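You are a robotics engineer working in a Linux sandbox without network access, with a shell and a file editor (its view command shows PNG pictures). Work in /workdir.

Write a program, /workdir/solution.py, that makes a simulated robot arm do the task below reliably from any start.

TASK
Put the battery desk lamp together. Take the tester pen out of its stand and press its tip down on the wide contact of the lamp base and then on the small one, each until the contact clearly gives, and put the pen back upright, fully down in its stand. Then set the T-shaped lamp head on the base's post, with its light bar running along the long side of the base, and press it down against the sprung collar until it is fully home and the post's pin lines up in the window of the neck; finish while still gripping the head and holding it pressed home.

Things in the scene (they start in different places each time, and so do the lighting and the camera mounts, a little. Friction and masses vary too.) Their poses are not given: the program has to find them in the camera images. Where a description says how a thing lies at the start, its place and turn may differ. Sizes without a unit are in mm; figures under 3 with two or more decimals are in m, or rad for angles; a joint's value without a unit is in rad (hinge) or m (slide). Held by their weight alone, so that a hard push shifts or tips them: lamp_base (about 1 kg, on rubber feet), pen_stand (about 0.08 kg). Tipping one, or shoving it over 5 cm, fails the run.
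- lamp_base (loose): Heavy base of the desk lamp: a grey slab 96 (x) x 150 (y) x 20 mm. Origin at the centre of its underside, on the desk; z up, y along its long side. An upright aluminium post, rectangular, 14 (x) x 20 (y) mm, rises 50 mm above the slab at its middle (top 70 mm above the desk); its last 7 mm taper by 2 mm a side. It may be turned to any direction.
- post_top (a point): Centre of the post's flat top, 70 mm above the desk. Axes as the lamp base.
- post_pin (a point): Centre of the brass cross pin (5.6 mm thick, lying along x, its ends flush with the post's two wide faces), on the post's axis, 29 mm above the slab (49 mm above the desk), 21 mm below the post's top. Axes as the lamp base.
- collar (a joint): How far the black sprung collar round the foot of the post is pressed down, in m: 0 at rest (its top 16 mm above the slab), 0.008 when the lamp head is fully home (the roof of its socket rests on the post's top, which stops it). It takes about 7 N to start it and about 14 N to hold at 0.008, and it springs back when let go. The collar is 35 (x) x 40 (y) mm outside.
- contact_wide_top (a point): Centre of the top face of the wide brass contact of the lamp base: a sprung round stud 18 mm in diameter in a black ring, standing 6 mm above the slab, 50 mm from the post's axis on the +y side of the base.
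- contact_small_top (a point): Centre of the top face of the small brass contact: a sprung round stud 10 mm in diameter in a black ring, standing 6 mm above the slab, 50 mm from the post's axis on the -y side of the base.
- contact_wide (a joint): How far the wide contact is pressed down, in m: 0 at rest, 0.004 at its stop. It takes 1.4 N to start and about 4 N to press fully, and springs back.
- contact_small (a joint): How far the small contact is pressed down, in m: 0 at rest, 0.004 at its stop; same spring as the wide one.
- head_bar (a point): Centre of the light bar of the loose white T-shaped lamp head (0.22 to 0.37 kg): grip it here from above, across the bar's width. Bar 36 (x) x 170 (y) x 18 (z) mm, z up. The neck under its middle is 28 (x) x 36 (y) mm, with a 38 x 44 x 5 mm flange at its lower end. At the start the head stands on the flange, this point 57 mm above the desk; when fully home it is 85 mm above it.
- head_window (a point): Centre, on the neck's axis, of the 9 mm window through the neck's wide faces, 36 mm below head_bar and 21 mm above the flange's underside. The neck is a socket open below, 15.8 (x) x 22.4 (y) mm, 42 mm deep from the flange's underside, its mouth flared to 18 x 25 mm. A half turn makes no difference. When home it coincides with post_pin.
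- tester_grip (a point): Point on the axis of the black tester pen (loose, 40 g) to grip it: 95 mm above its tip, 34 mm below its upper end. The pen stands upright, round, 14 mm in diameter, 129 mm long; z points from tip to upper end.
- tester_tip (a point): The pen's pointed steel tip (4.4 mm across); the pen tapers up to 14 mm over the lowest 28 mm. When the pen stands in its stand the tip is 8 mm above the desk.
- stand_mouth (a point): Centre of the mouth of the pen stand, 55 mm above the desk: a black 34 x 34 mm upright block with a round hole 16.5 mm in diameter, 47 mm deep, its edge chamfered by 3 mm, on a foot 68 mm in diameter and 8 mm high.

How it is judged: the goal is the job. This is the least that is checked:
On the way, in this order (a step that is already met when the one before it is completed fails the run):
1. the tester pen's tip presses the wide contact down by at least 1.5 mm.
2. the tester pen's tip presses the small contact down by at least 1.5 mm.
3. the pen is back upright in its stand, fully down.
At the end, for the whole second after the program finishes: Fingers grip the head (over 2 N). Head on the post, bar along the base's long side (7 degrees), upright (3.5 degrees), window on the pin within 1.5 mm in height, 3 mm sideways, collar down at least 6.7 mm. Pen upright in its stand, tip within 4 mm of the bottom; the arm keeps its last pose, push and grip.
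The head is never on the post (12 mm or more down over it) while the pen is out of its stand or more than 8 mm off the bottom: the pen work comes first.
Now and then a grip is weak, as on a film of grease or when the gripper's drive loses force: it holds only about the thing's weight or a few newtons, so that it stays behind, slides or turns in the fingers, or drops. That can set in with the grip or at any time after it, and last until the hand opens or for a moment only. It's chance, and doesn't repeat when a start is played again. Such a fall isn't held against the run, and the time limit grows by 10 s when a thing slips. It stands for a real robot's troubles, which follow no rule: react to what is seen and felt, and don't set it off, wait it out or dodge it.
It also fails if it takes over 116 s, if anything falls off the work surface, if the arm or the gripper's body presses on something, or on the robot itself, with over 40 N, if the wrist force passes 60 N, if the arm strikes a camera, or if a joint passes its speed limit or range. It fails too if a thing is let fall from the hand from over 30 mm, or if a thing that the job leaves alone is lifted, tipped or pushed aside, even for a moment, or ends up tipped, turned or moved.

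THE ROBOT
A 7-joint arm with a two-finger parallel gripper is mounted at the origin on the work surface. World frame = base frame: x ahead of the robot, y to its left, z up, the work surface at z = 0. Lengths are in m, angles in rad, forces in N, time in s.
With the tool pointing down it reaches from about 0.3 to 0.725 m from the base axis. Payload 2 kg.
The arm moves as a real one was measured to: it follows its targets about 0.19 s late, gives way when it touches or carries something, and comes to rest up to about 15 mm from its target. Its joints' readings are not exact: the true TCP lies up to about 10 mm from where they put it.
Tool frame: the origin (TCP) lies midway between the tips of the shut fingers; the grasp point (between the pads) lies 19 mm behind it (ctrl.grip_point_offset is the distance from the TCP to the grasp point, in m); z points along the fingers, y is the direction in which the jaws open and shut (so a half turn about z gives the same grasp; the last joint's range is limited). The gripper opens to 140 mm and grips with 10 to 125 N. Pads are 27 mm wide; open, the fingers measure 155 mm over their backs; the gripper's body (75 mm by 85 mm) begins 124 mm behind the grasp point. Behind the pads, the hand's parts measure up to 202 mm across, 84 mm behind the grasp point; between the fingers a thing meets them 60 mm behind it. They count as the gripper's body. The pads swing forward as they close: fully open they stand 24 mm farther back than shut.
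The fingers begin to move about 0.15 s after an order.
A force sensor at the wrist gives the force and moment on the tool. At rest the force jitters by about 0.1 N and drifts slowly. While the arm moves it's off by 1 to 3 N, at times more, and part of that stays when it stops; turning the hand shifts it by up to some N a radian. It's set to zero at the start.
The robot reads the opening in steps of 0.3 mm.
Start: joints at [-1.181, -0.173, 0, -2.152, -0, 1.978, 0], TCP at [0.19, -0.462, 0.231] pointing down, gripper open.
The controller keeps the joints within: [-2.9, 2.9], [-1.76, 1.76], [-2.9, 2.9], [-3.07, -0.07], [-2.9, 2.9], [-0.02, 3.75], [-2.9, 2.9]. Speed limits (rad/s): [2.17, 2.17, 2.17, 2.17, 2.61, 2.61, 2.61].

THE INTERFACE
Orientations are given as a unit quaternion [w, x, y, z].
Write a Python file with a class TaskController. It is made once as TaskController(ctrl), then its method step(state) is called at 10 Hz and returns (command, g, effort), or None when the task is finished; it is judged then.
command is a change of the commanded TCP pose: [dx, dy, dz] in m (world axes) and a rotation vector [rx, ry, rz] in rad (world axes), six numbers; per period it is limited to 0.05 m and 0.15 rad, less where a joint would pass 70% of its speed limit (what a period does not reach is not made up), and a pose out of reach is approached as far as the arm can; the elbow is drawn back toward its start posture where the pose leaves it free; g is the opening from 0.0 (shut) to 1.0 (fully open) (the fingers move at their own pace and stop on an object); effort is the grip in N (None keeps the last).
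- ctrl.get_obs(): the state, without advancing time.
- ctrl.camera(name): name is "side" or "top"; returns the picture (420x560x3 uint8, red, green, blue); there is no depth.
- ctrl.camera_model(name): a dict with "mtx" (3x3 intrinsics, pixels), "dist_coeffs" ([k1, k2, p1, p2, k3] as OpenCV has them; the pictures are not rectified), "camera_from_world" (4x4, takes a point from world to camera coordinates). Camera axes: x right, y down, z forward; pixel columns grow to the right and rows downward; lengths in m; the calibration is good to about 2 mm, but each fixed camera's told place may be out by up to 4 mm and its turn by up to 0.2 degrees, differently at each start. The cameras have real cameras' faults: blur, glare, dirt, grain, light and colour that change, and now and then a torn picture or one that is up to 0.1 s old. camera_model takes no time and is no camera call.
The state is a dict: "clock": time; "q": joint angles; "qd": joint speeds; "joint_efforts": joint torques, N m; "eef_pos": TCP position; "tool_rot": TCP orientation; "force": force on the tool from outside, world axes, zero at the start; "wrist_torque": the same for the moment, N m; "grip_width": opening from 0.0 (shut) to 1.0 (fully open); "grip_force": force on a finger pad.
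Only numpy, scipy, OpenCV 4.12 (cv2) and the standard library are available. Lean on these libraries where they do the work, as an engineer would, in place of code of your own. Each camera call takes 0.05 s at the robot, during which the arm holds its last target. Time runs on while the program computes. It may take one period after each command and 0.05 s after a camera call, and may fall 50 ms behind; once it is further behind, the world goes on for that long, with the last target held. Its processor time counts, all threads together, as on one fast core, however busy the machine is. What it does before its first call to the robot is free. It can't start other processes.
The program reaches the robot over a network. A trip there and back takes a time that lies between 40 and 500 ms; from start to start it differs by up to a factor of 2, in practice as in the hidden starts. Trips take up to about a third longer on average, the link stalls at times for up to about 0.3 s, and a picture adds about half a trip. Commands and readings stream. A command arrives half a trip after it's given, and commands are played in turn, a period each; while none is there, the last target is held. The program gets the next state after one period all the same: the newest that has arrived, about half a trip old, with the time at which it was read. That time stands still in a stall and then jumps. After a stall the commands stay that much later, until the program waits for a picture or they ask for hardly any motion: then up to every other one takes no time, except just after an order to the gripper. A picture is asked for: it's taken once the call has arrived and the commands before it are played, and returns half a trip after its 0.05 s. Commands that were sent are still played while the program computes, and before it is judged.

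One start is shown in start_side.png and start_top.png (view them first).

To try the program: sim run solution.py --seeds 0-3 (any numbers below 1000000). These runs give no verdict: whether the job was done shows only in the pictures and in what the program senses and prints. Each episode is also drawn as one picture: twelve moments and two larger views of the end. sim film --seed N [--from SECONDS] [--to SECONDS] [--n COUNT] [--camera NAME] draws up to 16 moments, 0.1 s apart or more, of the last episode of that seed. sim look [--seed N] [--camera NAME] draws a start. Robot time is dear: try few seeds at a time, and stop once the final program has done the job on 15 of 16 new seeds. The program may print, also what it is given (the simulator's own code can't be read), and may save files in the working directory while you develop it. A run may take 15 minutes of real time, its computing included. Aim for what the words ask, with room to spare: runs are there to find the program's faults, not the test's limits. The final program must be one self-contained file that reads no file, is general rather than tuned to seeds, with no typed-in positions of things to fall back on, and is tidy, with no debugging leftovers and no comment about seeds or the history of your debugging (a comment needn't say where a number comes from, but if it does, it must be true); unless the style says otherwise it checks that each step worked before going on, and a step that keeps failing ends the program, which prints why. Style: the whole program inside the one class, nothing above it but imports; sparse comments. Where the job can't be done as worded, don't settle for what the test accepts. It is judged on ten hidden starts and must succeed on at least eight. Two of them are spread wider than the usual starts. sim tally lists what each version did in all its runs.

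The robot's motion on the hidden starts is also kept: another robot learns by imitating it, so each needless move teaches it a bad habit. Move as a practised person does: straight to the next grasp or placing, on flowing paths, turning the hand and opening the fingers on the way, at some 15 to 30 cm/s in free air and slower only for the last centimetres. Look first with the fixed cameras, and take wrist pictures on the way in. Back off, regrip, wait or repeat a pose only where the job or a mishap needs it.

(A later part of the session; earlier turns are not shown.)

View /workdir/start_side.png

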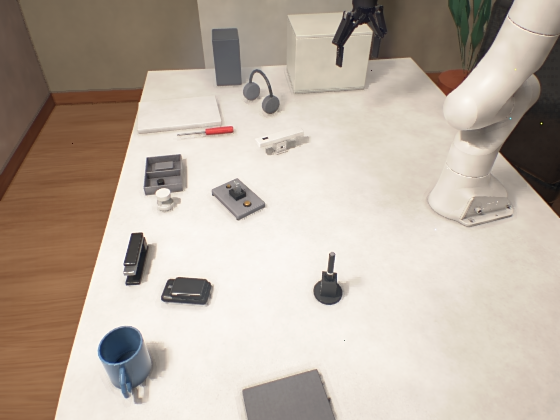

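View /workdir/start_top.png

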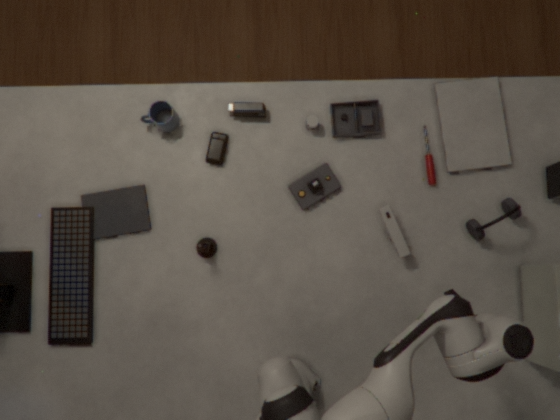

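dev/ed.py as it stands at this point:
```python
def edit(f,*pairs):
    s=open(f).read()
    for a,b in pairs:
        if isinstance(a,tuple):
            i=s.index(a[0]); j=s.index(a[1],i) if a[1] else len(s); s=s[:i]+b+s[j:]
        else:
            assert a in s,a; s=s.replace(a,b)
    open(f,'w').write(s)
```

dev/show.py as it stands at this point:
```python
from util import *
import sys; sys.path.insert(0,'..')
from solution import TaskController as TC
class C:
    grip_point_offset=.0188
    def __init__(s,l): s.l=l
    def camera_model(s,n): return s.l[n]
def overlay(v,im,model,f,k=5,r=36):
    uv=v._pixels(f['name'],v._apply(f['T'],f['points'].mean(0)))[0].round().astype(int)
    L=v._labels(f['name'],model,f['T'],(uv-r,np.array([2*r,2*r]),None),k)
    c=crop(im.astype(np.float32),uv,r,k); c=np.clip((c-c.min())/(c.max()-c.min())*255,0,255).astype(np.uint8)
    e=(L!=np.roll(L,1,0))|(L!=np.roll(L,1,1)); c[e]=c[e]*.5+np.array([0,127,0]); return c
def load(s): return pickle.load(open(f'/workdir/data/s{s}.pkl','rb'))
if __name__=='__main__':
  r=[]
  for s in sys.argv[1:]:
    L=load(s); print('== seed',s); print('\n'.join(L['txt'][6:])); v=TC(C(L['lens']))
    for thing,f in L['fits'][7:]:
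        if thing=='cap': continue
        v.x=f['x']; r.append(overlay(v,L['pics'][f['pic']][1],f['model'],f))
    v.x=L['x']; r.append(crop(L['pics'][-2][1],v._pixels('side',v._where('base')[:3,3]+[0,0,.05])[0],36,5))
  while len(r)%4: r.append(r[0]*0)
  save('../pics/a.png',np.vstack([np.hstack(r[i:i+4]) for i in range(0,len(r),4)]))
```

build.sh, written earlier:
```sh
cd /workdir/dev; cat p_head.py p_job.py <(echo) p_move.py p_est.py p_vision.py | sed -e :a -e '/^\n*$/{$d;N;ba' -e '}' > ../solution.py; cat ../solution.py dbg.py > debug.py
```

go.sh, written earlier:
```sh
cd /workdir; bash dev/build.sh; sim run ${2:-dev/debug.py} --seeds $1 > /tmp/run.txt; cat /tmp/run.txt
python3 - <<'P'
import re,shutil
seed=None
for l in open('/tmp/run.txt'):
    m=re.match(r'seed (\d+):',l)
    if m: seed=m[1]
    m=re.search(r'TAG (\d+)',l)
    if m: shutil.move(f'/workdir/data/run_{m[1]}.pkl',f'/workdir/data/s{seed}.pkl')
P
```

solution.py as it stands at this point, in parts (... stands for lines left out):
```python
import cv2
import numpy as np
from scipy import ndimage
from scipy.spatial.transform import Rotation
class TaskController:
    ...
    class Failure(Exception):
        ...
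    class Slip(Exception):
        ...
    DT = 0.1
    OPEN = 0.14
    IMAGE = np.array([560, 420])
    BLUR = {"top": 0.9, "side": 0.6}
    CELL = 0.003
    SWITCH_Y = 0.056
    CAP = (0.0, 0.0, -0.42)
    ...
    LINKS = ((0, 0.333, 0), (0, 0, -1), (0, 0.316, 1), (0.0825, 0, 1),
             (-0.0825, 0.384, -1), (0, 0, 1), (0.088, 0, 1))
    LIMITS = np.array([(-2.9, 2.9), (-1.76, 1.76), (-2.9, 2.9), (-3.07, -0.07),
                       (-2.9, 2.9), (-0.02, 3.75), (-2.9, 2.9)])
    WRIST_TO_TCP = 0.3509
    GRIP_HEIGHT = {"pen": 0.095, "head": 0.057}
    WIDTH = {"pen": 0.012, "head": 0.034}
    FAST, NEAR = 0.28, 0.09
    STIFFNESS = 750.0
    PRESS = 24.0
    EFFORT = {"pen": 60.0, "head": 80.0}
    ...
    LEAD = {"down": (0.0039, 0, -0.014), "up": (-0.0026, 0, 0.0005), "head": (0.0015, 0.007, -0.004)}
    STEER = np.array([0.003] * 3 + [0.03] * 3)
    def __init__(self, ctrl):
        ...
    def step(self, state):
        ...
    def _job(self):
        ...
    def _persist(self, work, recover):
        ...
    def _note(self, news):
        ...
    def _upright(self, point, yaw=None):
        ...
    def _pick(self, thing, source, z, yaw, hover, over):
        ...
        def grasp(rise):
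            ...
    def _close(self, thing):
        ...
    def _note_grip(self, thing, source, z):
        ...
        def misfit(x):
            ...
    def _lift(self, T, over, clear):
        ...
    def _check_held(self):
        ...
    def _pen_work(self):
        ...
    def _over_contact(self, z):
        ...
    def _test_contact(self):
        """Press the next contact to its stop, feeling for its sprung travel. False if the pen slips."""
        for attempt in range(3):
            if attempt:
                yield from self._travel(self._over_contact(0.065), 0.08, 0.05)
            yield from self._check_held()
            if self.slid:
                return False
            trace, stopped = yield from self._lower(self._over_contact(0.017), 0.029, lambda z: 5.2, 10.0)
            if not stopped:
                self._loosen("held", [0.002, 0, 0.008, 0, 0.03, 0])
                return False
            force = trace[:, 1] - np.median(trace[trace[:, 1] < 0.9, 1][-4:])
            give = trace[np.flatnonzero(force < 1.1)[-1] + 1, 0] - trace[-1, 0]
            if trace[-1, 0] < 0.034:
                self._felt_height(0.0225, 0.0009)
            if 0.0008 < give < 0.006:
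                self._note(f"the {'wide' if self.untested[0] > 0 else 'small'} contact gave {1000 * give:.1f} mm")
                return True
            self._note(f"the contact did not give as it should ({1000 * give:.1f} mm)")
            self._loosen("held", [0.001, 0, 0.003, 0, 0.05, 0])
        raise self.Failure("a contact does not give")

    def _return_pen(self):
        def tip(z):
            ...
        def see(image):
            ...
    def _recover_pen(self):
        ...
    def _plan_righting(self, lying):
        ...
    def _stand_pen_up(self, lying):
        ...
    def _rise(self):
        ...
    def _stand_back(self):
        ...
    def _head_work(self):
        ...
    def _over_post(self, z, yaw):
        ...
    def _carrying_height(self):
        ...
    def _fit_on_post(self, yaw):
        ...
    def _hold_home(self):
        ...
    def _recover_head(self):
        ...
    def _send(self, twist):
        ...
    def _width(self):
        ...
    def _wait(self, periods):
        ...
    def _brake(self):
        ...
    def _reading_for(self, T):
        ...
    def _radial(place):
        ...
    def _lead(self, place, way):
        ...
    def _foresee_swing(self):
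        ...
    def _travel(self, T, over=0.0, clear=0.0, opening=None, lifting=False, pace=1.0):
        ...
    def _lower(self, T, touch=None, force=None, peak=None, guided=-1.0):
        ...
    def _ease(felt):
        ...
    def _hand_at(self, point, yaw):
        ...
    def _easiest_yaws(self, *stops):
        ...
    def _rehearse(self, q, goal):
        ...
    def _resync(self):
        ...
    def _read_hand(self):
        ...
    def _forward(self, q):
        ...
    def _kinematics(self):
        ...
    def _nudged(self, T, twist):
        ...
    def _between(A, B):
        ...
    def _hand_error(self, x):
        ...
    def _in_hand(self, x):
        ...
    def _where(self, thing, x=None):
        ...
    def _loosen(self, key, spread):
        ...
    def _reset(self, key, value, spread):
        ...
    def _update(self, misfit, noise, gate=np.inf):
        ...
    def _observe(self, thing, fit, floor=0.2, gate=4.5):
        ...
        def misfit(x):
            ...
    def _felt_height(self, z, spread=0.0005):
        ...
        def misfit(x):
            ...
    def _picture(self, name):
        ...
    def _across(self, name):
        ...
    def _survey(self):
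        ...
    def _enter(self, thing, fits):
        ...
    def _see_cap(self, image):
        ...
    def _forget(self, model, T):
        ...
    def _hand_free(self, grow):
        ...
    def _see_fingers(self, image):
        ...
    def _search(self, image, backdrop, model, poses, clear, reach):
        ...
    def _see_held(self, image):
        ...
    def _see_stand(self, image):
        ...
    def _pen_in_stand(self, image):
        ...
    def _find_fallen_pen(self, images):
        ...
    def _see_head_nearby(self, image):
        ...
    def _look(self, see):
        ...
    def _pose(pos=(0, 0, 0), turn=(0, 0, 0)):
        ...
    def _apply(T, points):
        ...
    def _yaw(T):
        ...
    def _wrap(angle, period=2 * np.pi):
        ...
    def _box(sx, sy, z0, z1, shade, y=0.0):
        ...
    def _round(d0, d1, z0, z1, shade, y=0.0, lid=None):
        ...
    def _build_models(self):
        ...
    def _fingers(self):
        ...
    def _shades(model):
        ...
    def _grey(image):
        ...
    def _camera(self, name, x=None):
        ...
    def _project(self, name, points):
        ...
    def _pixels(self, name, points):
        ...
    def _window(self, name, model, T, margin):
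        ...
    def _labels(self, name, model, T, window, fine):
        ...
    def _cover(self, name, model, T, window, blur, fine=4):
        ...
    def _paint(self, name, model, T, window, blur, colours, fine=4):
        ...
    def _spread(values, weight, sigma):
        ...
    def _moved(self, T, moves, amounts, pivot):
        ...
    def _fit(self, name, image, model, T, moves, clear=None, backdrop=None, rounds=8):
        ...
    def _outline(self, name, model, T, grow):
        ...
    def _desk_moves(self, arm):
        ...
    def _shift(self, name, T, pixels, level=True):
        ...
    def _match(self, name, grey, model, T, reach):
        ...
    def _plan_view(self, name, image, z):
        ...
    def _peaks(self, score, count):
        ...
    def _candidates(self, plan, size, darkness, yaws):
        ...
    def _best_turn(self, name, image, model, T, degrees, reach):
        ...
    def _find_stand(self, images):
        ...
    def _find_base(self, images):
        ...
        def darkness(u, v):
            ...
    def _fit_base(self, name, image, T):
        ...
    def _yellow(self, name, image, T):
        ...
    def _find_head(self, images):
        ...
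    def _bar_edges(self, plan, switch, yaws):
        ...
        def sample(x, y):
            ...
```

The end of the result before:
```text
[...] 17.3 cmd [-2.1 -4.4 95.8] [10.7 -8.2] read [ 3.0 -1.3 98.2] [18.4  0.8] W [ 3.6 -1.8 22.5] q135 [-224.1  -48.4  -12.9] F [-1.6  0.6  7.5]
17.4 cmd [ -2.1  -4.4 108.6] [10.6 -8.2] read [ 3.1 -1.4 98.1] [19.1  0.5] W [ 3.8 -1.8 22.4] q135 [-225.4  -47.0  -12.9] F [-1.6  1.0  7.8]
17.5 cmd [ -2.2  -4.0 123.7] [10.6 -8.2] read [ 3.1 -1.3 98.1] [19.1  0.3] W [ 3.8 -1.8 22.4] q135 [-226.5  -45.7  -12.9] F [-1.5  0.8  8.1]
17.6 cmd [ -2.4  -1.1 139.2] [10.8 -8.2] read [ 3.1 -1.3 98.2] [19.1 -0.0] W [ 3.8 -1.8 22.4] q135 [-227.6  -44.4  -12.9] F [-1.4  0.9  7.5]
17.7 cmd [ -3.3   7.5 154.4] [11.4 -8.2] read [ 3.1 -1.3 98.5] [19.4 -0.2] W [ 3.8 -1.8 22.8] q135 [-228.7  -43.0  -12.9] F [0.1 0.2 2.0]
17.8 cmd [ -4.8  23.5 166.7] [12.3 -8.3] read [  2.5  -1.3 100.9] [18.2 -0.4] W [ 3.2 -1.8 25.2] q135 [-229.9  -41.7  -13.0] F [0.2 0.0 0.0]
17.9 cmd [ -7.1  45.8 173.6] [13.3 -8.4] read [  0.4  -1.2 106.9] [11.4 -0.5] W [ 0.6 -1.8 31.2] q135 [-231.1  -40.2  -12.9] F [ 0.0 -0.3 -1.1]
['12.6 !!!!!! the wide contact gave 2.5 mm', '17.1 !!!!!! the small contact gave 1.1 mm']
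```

```bash
cd /workdir/dev && (cat debug.py; cat <<'E'
_B3=TaskController
class TaskController(_B3):
    def _test_contact(s):
        yield from s._check_held()
        for dx,y in ((0,.05),(.004,.05),(-.004,.05),(0,.054),(0,.046),(.028,.05)):
            T=lambda z: s._upright(s._apply(s._where('base'),[dx,y,z]))
            yield from s._travel(T(.042),0,.035); yield from s._wait(s.delay)
            tr,_=yield from s._lower(T(.012),.031,lambda z:6.5,8.0)
            print(dx,y,np.round(s._between(s._where('held'),T(0))[:2]*1e3,1),' '.join('%.1f:%.1f'%(z*1e3,f) for z,f in tr if z<.0285))
        raise s.Failure('probe')
E
) > probe.py; cd ..; sim run dev/probe.py --seeds 102 | cut -c1-330
```

```text
seed 102: ran (38.26 s, 1.03 s of it while the program computed)
  peaks (forces smoothed over 0.04 s; joint_speed as a share of its limit): {'wrist_N': 7.51, 'joint_speed': 0.4}
  printed:
    0 0.05 [-1.3  0.1] 27.7:-0.1 26.2:0.9 25.5:1.7 25.2:2.0 24.7:2.5 23.8:3.6 23.7:4.4 23.7:5.3 23.7:5.8 23.6:6.3 23.6:6.6
    0.004 0.05 [ 3.2 -0.7] 27.6:0.1 26.6:0.2 26.1:1.4 26.1:1.1 25.9:1.7 25.4:2.0 24.7:2.4 23.9:2.9 23.7:4.6 23.7:4.9 23.7:5.5 23.6:5.7 23.6:6.3 23.6:6.8
    -0.004 0.05 [ 3.7 -0.6] 27.8:0.0 26.9:0.4 26.1:1.3 26.1:1.6 26.0:1.3 25.5:1.6 24.8:2.4 24.0:2.7 23.7:4.7 23.7:5.1 23.6:5.6 23.6:6.3 23.6:6.6
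    0 0.054 [ 0.8 -0.3] 27.0:-0.1 25.8:1.4 25.5:1.9 25.1:2.3 24.4:2.6 23.7:6.0 23.7:4.1 23.7:5.0 23.7:5.3 23.6:5.9 23.6:6.4 23.6:6.5
    0 0.046 [ 2.4 -0.6] 28.2:0.0 27.2:-0.1 26.1:1.1 25.8:1.6 25.5:1.7 25.2:2.0 24.9:2.5 24.5:2.5 23.9:2.9 23.7:4.3 23.7:5.0 23.6:5.7 23.6:6.1 23.6:6.7
    0.028 0.05 [ 1.  -0.5] 28.4:0.1 26.9:-0.4 25.4:-0.3 23.8:-0.0 22.1:-0.3 20.4:-0.4 20.2:2.2 20.2:3.0 20.1:4.3 20.1:4.8 20.0:5.6 20.0:6.2 20.0:6.3 20.0:7.0
    Stopped at 36.3 s: probe
    TAG 734615
seed 102 drawn, picture: /workdir/pics/film_68_102.png
1 run
```

```bash
cd /workdir/dev && python3 - <<'E'
from ed import edit
edit('p_job.py',('''            if 0.0008 < give < 0.006:
                self._note(f"the {'wide' if self.untested[0] > 0 else 'small'} contact gave {1000 * give:.1f} mm")
''','''            if 0.0006 < give < 0.006:
                name = "wide" if self.untested[0] > 0 else "small"
                self._note(f"the {name} contact is at its stop, at least {1000 * give:.1f} mm down")
'''),
('''            give = trace[np.flat''','''            # The travel after the first loaded reading; a solid surface shows next to none.
            give = trace[np.flat'''))
E
bash build.sh; cd ..; md5sum solution.py; sim run solution.py --seeds 104-107 | grep -v printed
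cat > dev/ends.py <<'E'
import sys,glob,cv2,os,numpy as np
r=[]
for s in sys.argv[1:]:
    im=cv2.imread(max(glob.glob(f'/workdir/pics/film_*_{s}.png'),key=os.path.getmtime))[675:]
    c=cv2.resize(np.hstack([im[150:370,140:480],im[130:400,730:1030]]) if 0 else im[110:400,740:1040],None,fx=3,fy=3,interpolation=cv2.INTER_CUBIC)
    cv2.putText(c,s,(10,30),0,1,(0,255,255),2); r.append(c)
cv2.imwrite('/workdir/pics/b.png',np.vstack([np.hstack(r[i:i+2]) for i in range(0,len(r),2)]))
E
python3 dev/ends.py 104 105 106 107
```

View /workdir/pics/b.png

```text
3b28400f5d60c05c4f2bb512f4233343  solution.py
seed 104: ran (34.66 s, 1.32 s of it while the program computed)
  peaks (forces smoothed over 0.04 s; joint_speed as a share of its limit): {'wrist_N': 22.38, 'joint_speed': 0.53}
    11.4 s: the wide contact is at its stop, at least 3.0 mm down
    16.1 s: the small contact is at its stop, at least 2.8 mm down
    21.1 s: the pen is down in its stand
    33.1 s: done: the head is held home with 25 N, its bar 84.9 mm above the desk
seed 105: ran (40.42 s, 1.44 s of it while the program computed)
  peaks (forces smoothed over 0.04 s; joint_speed as a share of its limit): {'wrist_N': 22.57, 'joint_speed': 0.33}
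    12.5 s: the wide contact is at its stop, at least 2.6 mm down
    16.8 s: the small contact is at its stop, at least 3.5 mm down
    21.7 s: the pen is down in its stand
    29.8 s: the grip on the head is weak
    38.9 s: done: the head is held home with 24 N, its bar 84.9 mm above the desk
seed 106: ran (35.93 s, 1.18 s of it while the program computed)
  peaks (forces smoothed over 0.04 s; joint_speed as a share of its limit): {'wrist_N': 22.57, 'joint_speed': 0.29}
    11.5 s: the wide contact is at its stop, at least 3.1 mm down
    15.6 s: the small contact is at its stop, at least 4.3 mm down
    20.4 s: the pen is down in its stand
    34.4 s: done: the head is held home with 24 N, its bar 85.0 mm above the desk
seed 107: ran (35.36 s, 0.86 s of it while the program computed)
  peaks (forces smoothed over 0.04 s; joint_speed as a share of its limit): {'wrist_N': 22.07, 'joint_speed': 0.37}
    12.5 s: the wide contact is at its stop, at least 3.4 mm down
    16.7 s: the small contact is at its stop, at least 3.2 mm down
    21.6 s: the pen is down in its stand
    33.9 s: done: the head is held home with 24 N, its bar 84.4 mm above the desk
seed 104 drawn, picture: /workdir/pics/film_72_104.png
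seed 105 drawn, picture: /workdir/pics/film_72_105.png
seed 106 drawn, picture: /workdir/pics/film_72_106.png
seed 107 drawn, picture: /workdir/pics/film_72_107.png
4 run
```

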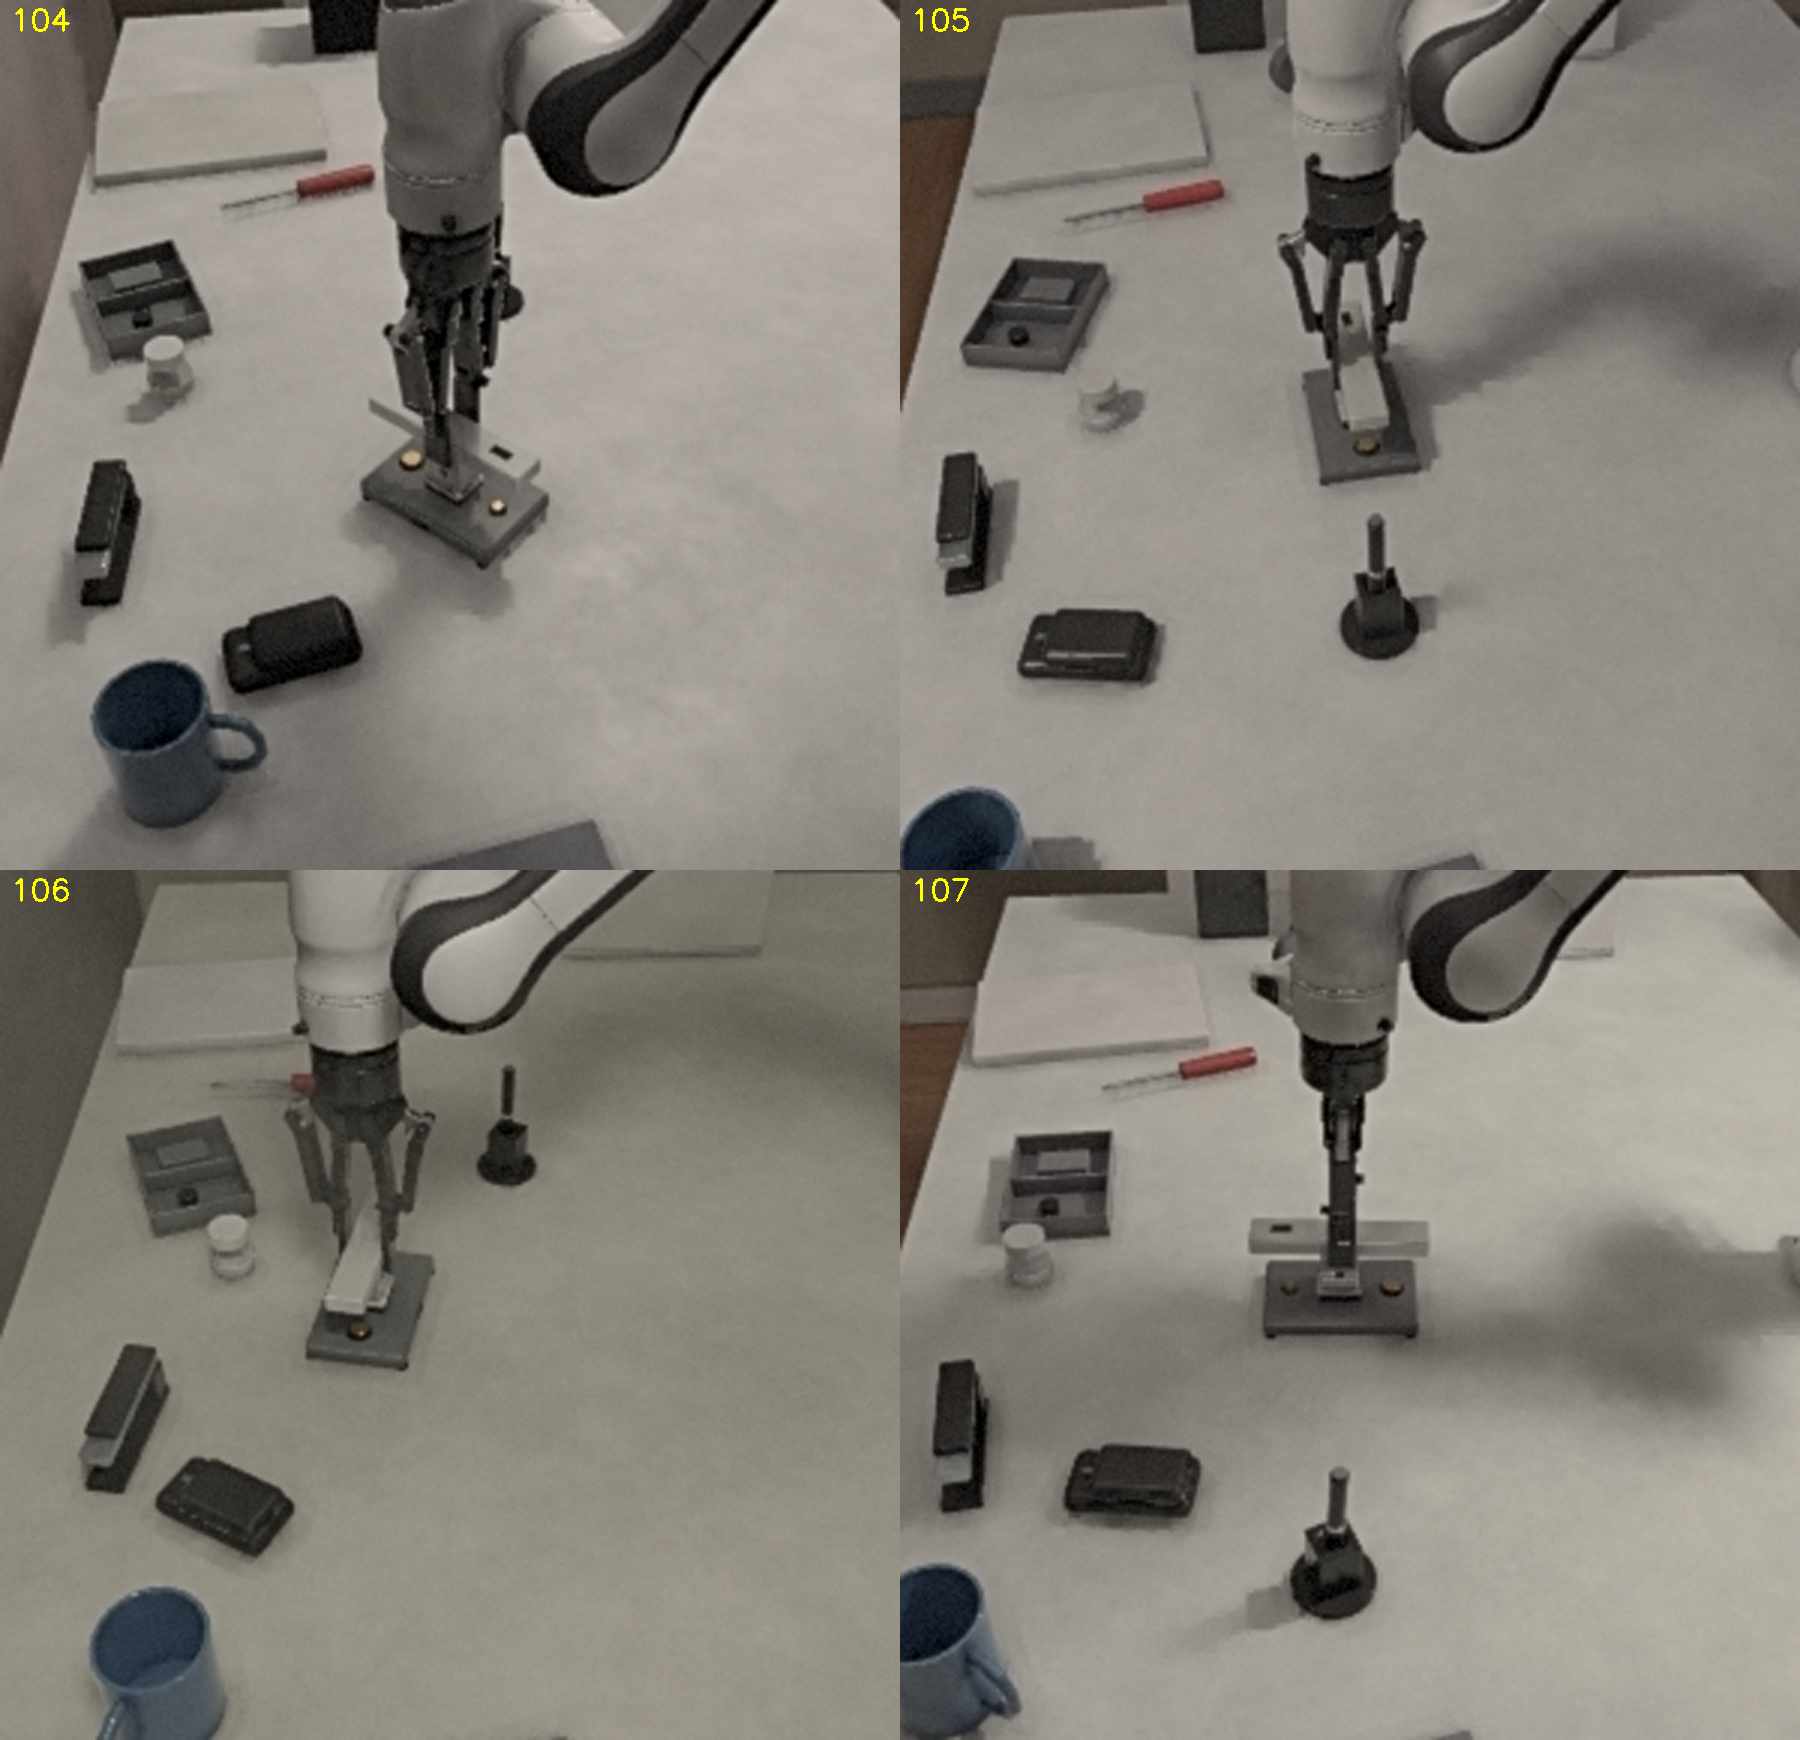

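```bash
cd /workdir; sim run solution.py --seeds 108-111 | grep -v -e printed -e drawn; python3 dev/ends.py 108 109 110 111
```

View /workdir/pics/b.png

```text
seed 108: ran (35.99 s, 1.01 s of it while the program computed)
  peaks (forces smoothed over 0.04 s; joint_speed as a share of its limit): {'wrist_N': 21.86, 'joint_speed': 0.44}
    12.6 s: the wide contact is at its stop, at least 1.7 mm down
    16.7 s: the small contact is at its stop, at least 1.4 mm down
    22.0 s: the pen is down in its stand
    34.5 s: done: the head is held home with 23 N, its bar 84.2 mm above the desk
seed 109: ran (55.68 s, 2.02 s of it while the program computed)
  peaks (forces smoothed over 0.04 s; joint_speed as a share of its limit): {'wrist_N': 23.06, 'joint_speed': 0.27}
    17.4 s: the pen caught on its stand
    21.4 s: the pen is down in its stand
    21.4 s: the pen slips in the fingers
    30.4 s: the wide contact is at its stop, at least 3.6 mm down
    35.3 s: the small contact is at its stop, at least 3.9 mm down
    40.3 s: the pen is down in its stand
    54.2 s: done: the head is held home with 23 N, its bar 85.5 mm above the desk
seed 110: ran (35.5 s, 1.04 s of it while the program computed)
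  peaks (forces smoothed over 0.04 s; joint_speed as a share of its limit): {'wrist_N': 20.4, 'joint_speed': 0.38}
    11.1 s: the wide contact is at its stop, at least 3.5 mm down
    15.1 s: the small contact is at its stop, at least 4.2 mm down
    20.4 s: the pen is down in its stand
    34.0 s: done: the head is held home with 23 N, its bar 85.1 mm above the desk
seed 111: ran (35.43 s, 1.32 s of it while the program computed)
  peaks (forces smoothed over 0.04 s; joint_speed as a share of its limit): {'wrist_N': 21.45, 'joint_speed': 0.53}
    11.8 s: the wide contact is at its stop, at least 3.9 mm down
    16.1 s: the small contact is at its stop, at least 3.8 mm down
    21.1 s: the pen is down in its stand
    33.9 s: done: the head is held home with 22 N, its bar 85.0 mm above the desk
4 run
```

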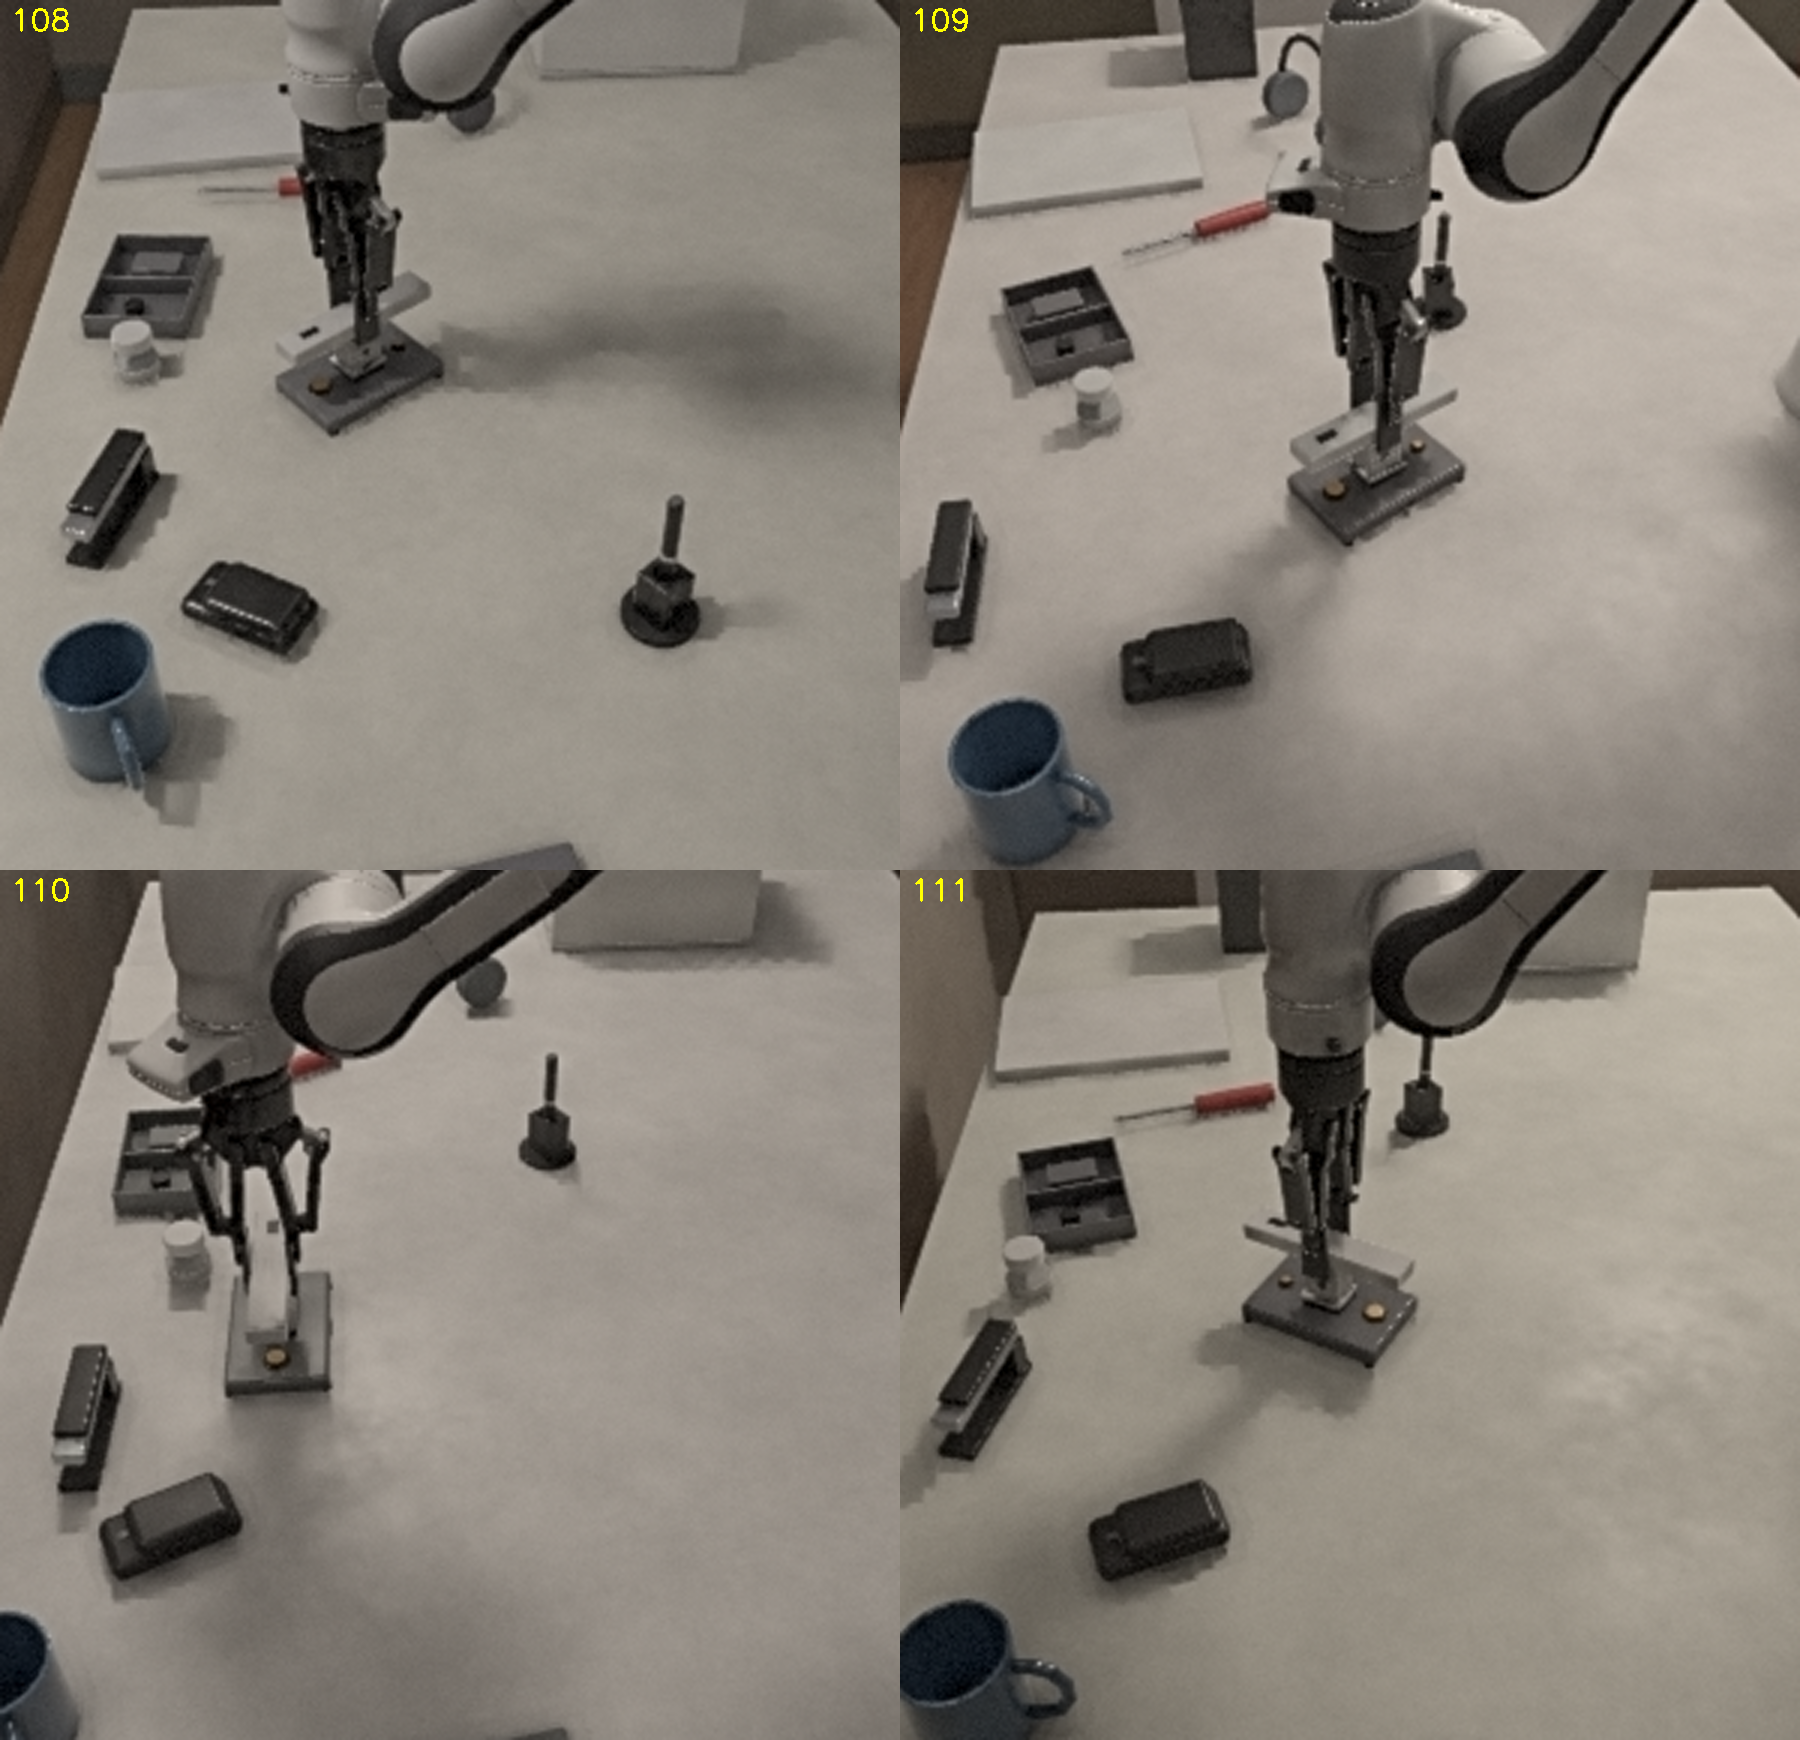

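```bash
cd /workdir; sim film --seed 109 --from 8 --to 18.5 --n 12 --camera side; cp pics/$(ls -t pics | head -1) pics/c.png; cd dev; bash go.sh 109 | grep -v -e drawn -e TAG;  python3 show.py 109 | cut -c1-170 | head -24
```

View /workdir/pics/c.png

View /workdir/pics/a.png

```text
picture: /workdir/pics/part_3_109.png
seed 109: ran (43.14 s, 1.96 s of it while the program computed)
  peaks (forces smoothed over 0.04 s; joint_speed as a share of its limit): {'wrist_N': 26.42, 'joint_speed': 0.27}
  printed:
    12.8 s: the wide contact is at its stop, at least 3.7 mm down
    17.4 s: the small contact is at its stop, at least 3.7 mm down
    22.2 s: the pen is down in its stand
    35.4 s: the head slips in the fingers or is not home
    40.9 s: done: the head is held home with 21 N, its bar 84.9 mm above the desk
1 run
== seed 109
1.7 obs base side True m 0.92 r_mm [ -0.67 -12.36  -0.3 ] sig 1.93 sd [0.42 0.49 0.46]
1.7 obs stand top True m 0.99 r_mm [-1.14  0.78] sig 0.03 sd [0.32 0.33]
1.7 obs stand side True m 0.97 r_mm [ 1.14 -0.78  0.  ] sig 0.80 sd [0.31 0.65 1.02]
1.7 obs head top True m 0.92 r_mm [ 0.35  2.11 -0.77] sig 0.05 sd [0.47 0.37 0.53]
1.7 obs head side True m 0.86 r_mm [-0.34 -2.09  0.77] sig 1.10 sd [0.28 0.21 0.26]
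1.7 obs cap top True m 0.96 r_mm [-1.65  0.63] sig 0.38 sd [0.34 0.4 ]
4.9 obs hand side True m 0.95 r_mm [-5.59 -3.09] sig 1.51 sd [0.43 0.98]
5.2 obs cap top True m 0.97 r_mm [-1.35  0.26] sig 0.40 sd [0.31 0.31]
6.7 lower 1.5s False err [ 2.71 -1.15 -1.15  0.7  -0.32 -7.36] 
       154.2:0.4 153.5:0.3 150.2:0.9 143.5:0.2 134.5:-0.4 124.8:-0.2 115.2:-0.5 106.0:-0.3 98.0:-0.4 91.7:0.1 87.7:0.1 85.4:0.3
7.2 grip pen 11.89 58.29 [-1.03  0.32  0.29 -3.8 ] held [ 0.99 -0.01  0.48  0.12 -3.6   0.  ]
10.3 obs held side True m 0.98 r_mm [-3.18 -0.57 -0.09] sig 1.39 sd [0.36 1.27 1.56]
12.8 lower 2.5s True err [-1.5   1.14 -5.26  3.68  3.28 -4.54] 
       30.8:-0.0 29.4:0.0 28.4:-0.0 27.0:-0.1 26.0:1.4 25.7:1.8 25.4:2.2 24.7:2.3 23.9:3.0 23.2:3.5 22.7:3.7 22.3:5.4
12.8 felt 22.50 None [-0.24] 0.13
12.8 !!!!!! the wide contact is at its stop, at least 3.7 mm down
14.9 obs held side True m 0.97 r_mm [0.85 1.27 0.11] sig 0.82 sd [0.4  1.34 1.42]
17.4 lower 2.5s True err [-1.67  0.26 -5.65  0.34  4.46  3.03] 
       30.0:-0.2 29.0:-0.3 27.6:-0.0 26.4:1.1 25.9:1.8 25.5:2.4 24.9:2.4 24.2:2.7 23.5:3.4 23.0:3.8 22.7:5.1 22.7:5.5
17.4 felt 22.50 None [0.15] 0.09
17.4 !!!!!! the small contact is at its stop, at least 3.7 mm down
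20.0 obs held side True m 0.97 r_mm [ 1.88  1.82 -0.24] sig 1.20 sd [0.46 1.72 1.83]
20.0 obs stand side True m 0.98 r_mm [-0.96 -1.48 -0.11] sig 0.18 sd [0.37 0.63 0.88]
```

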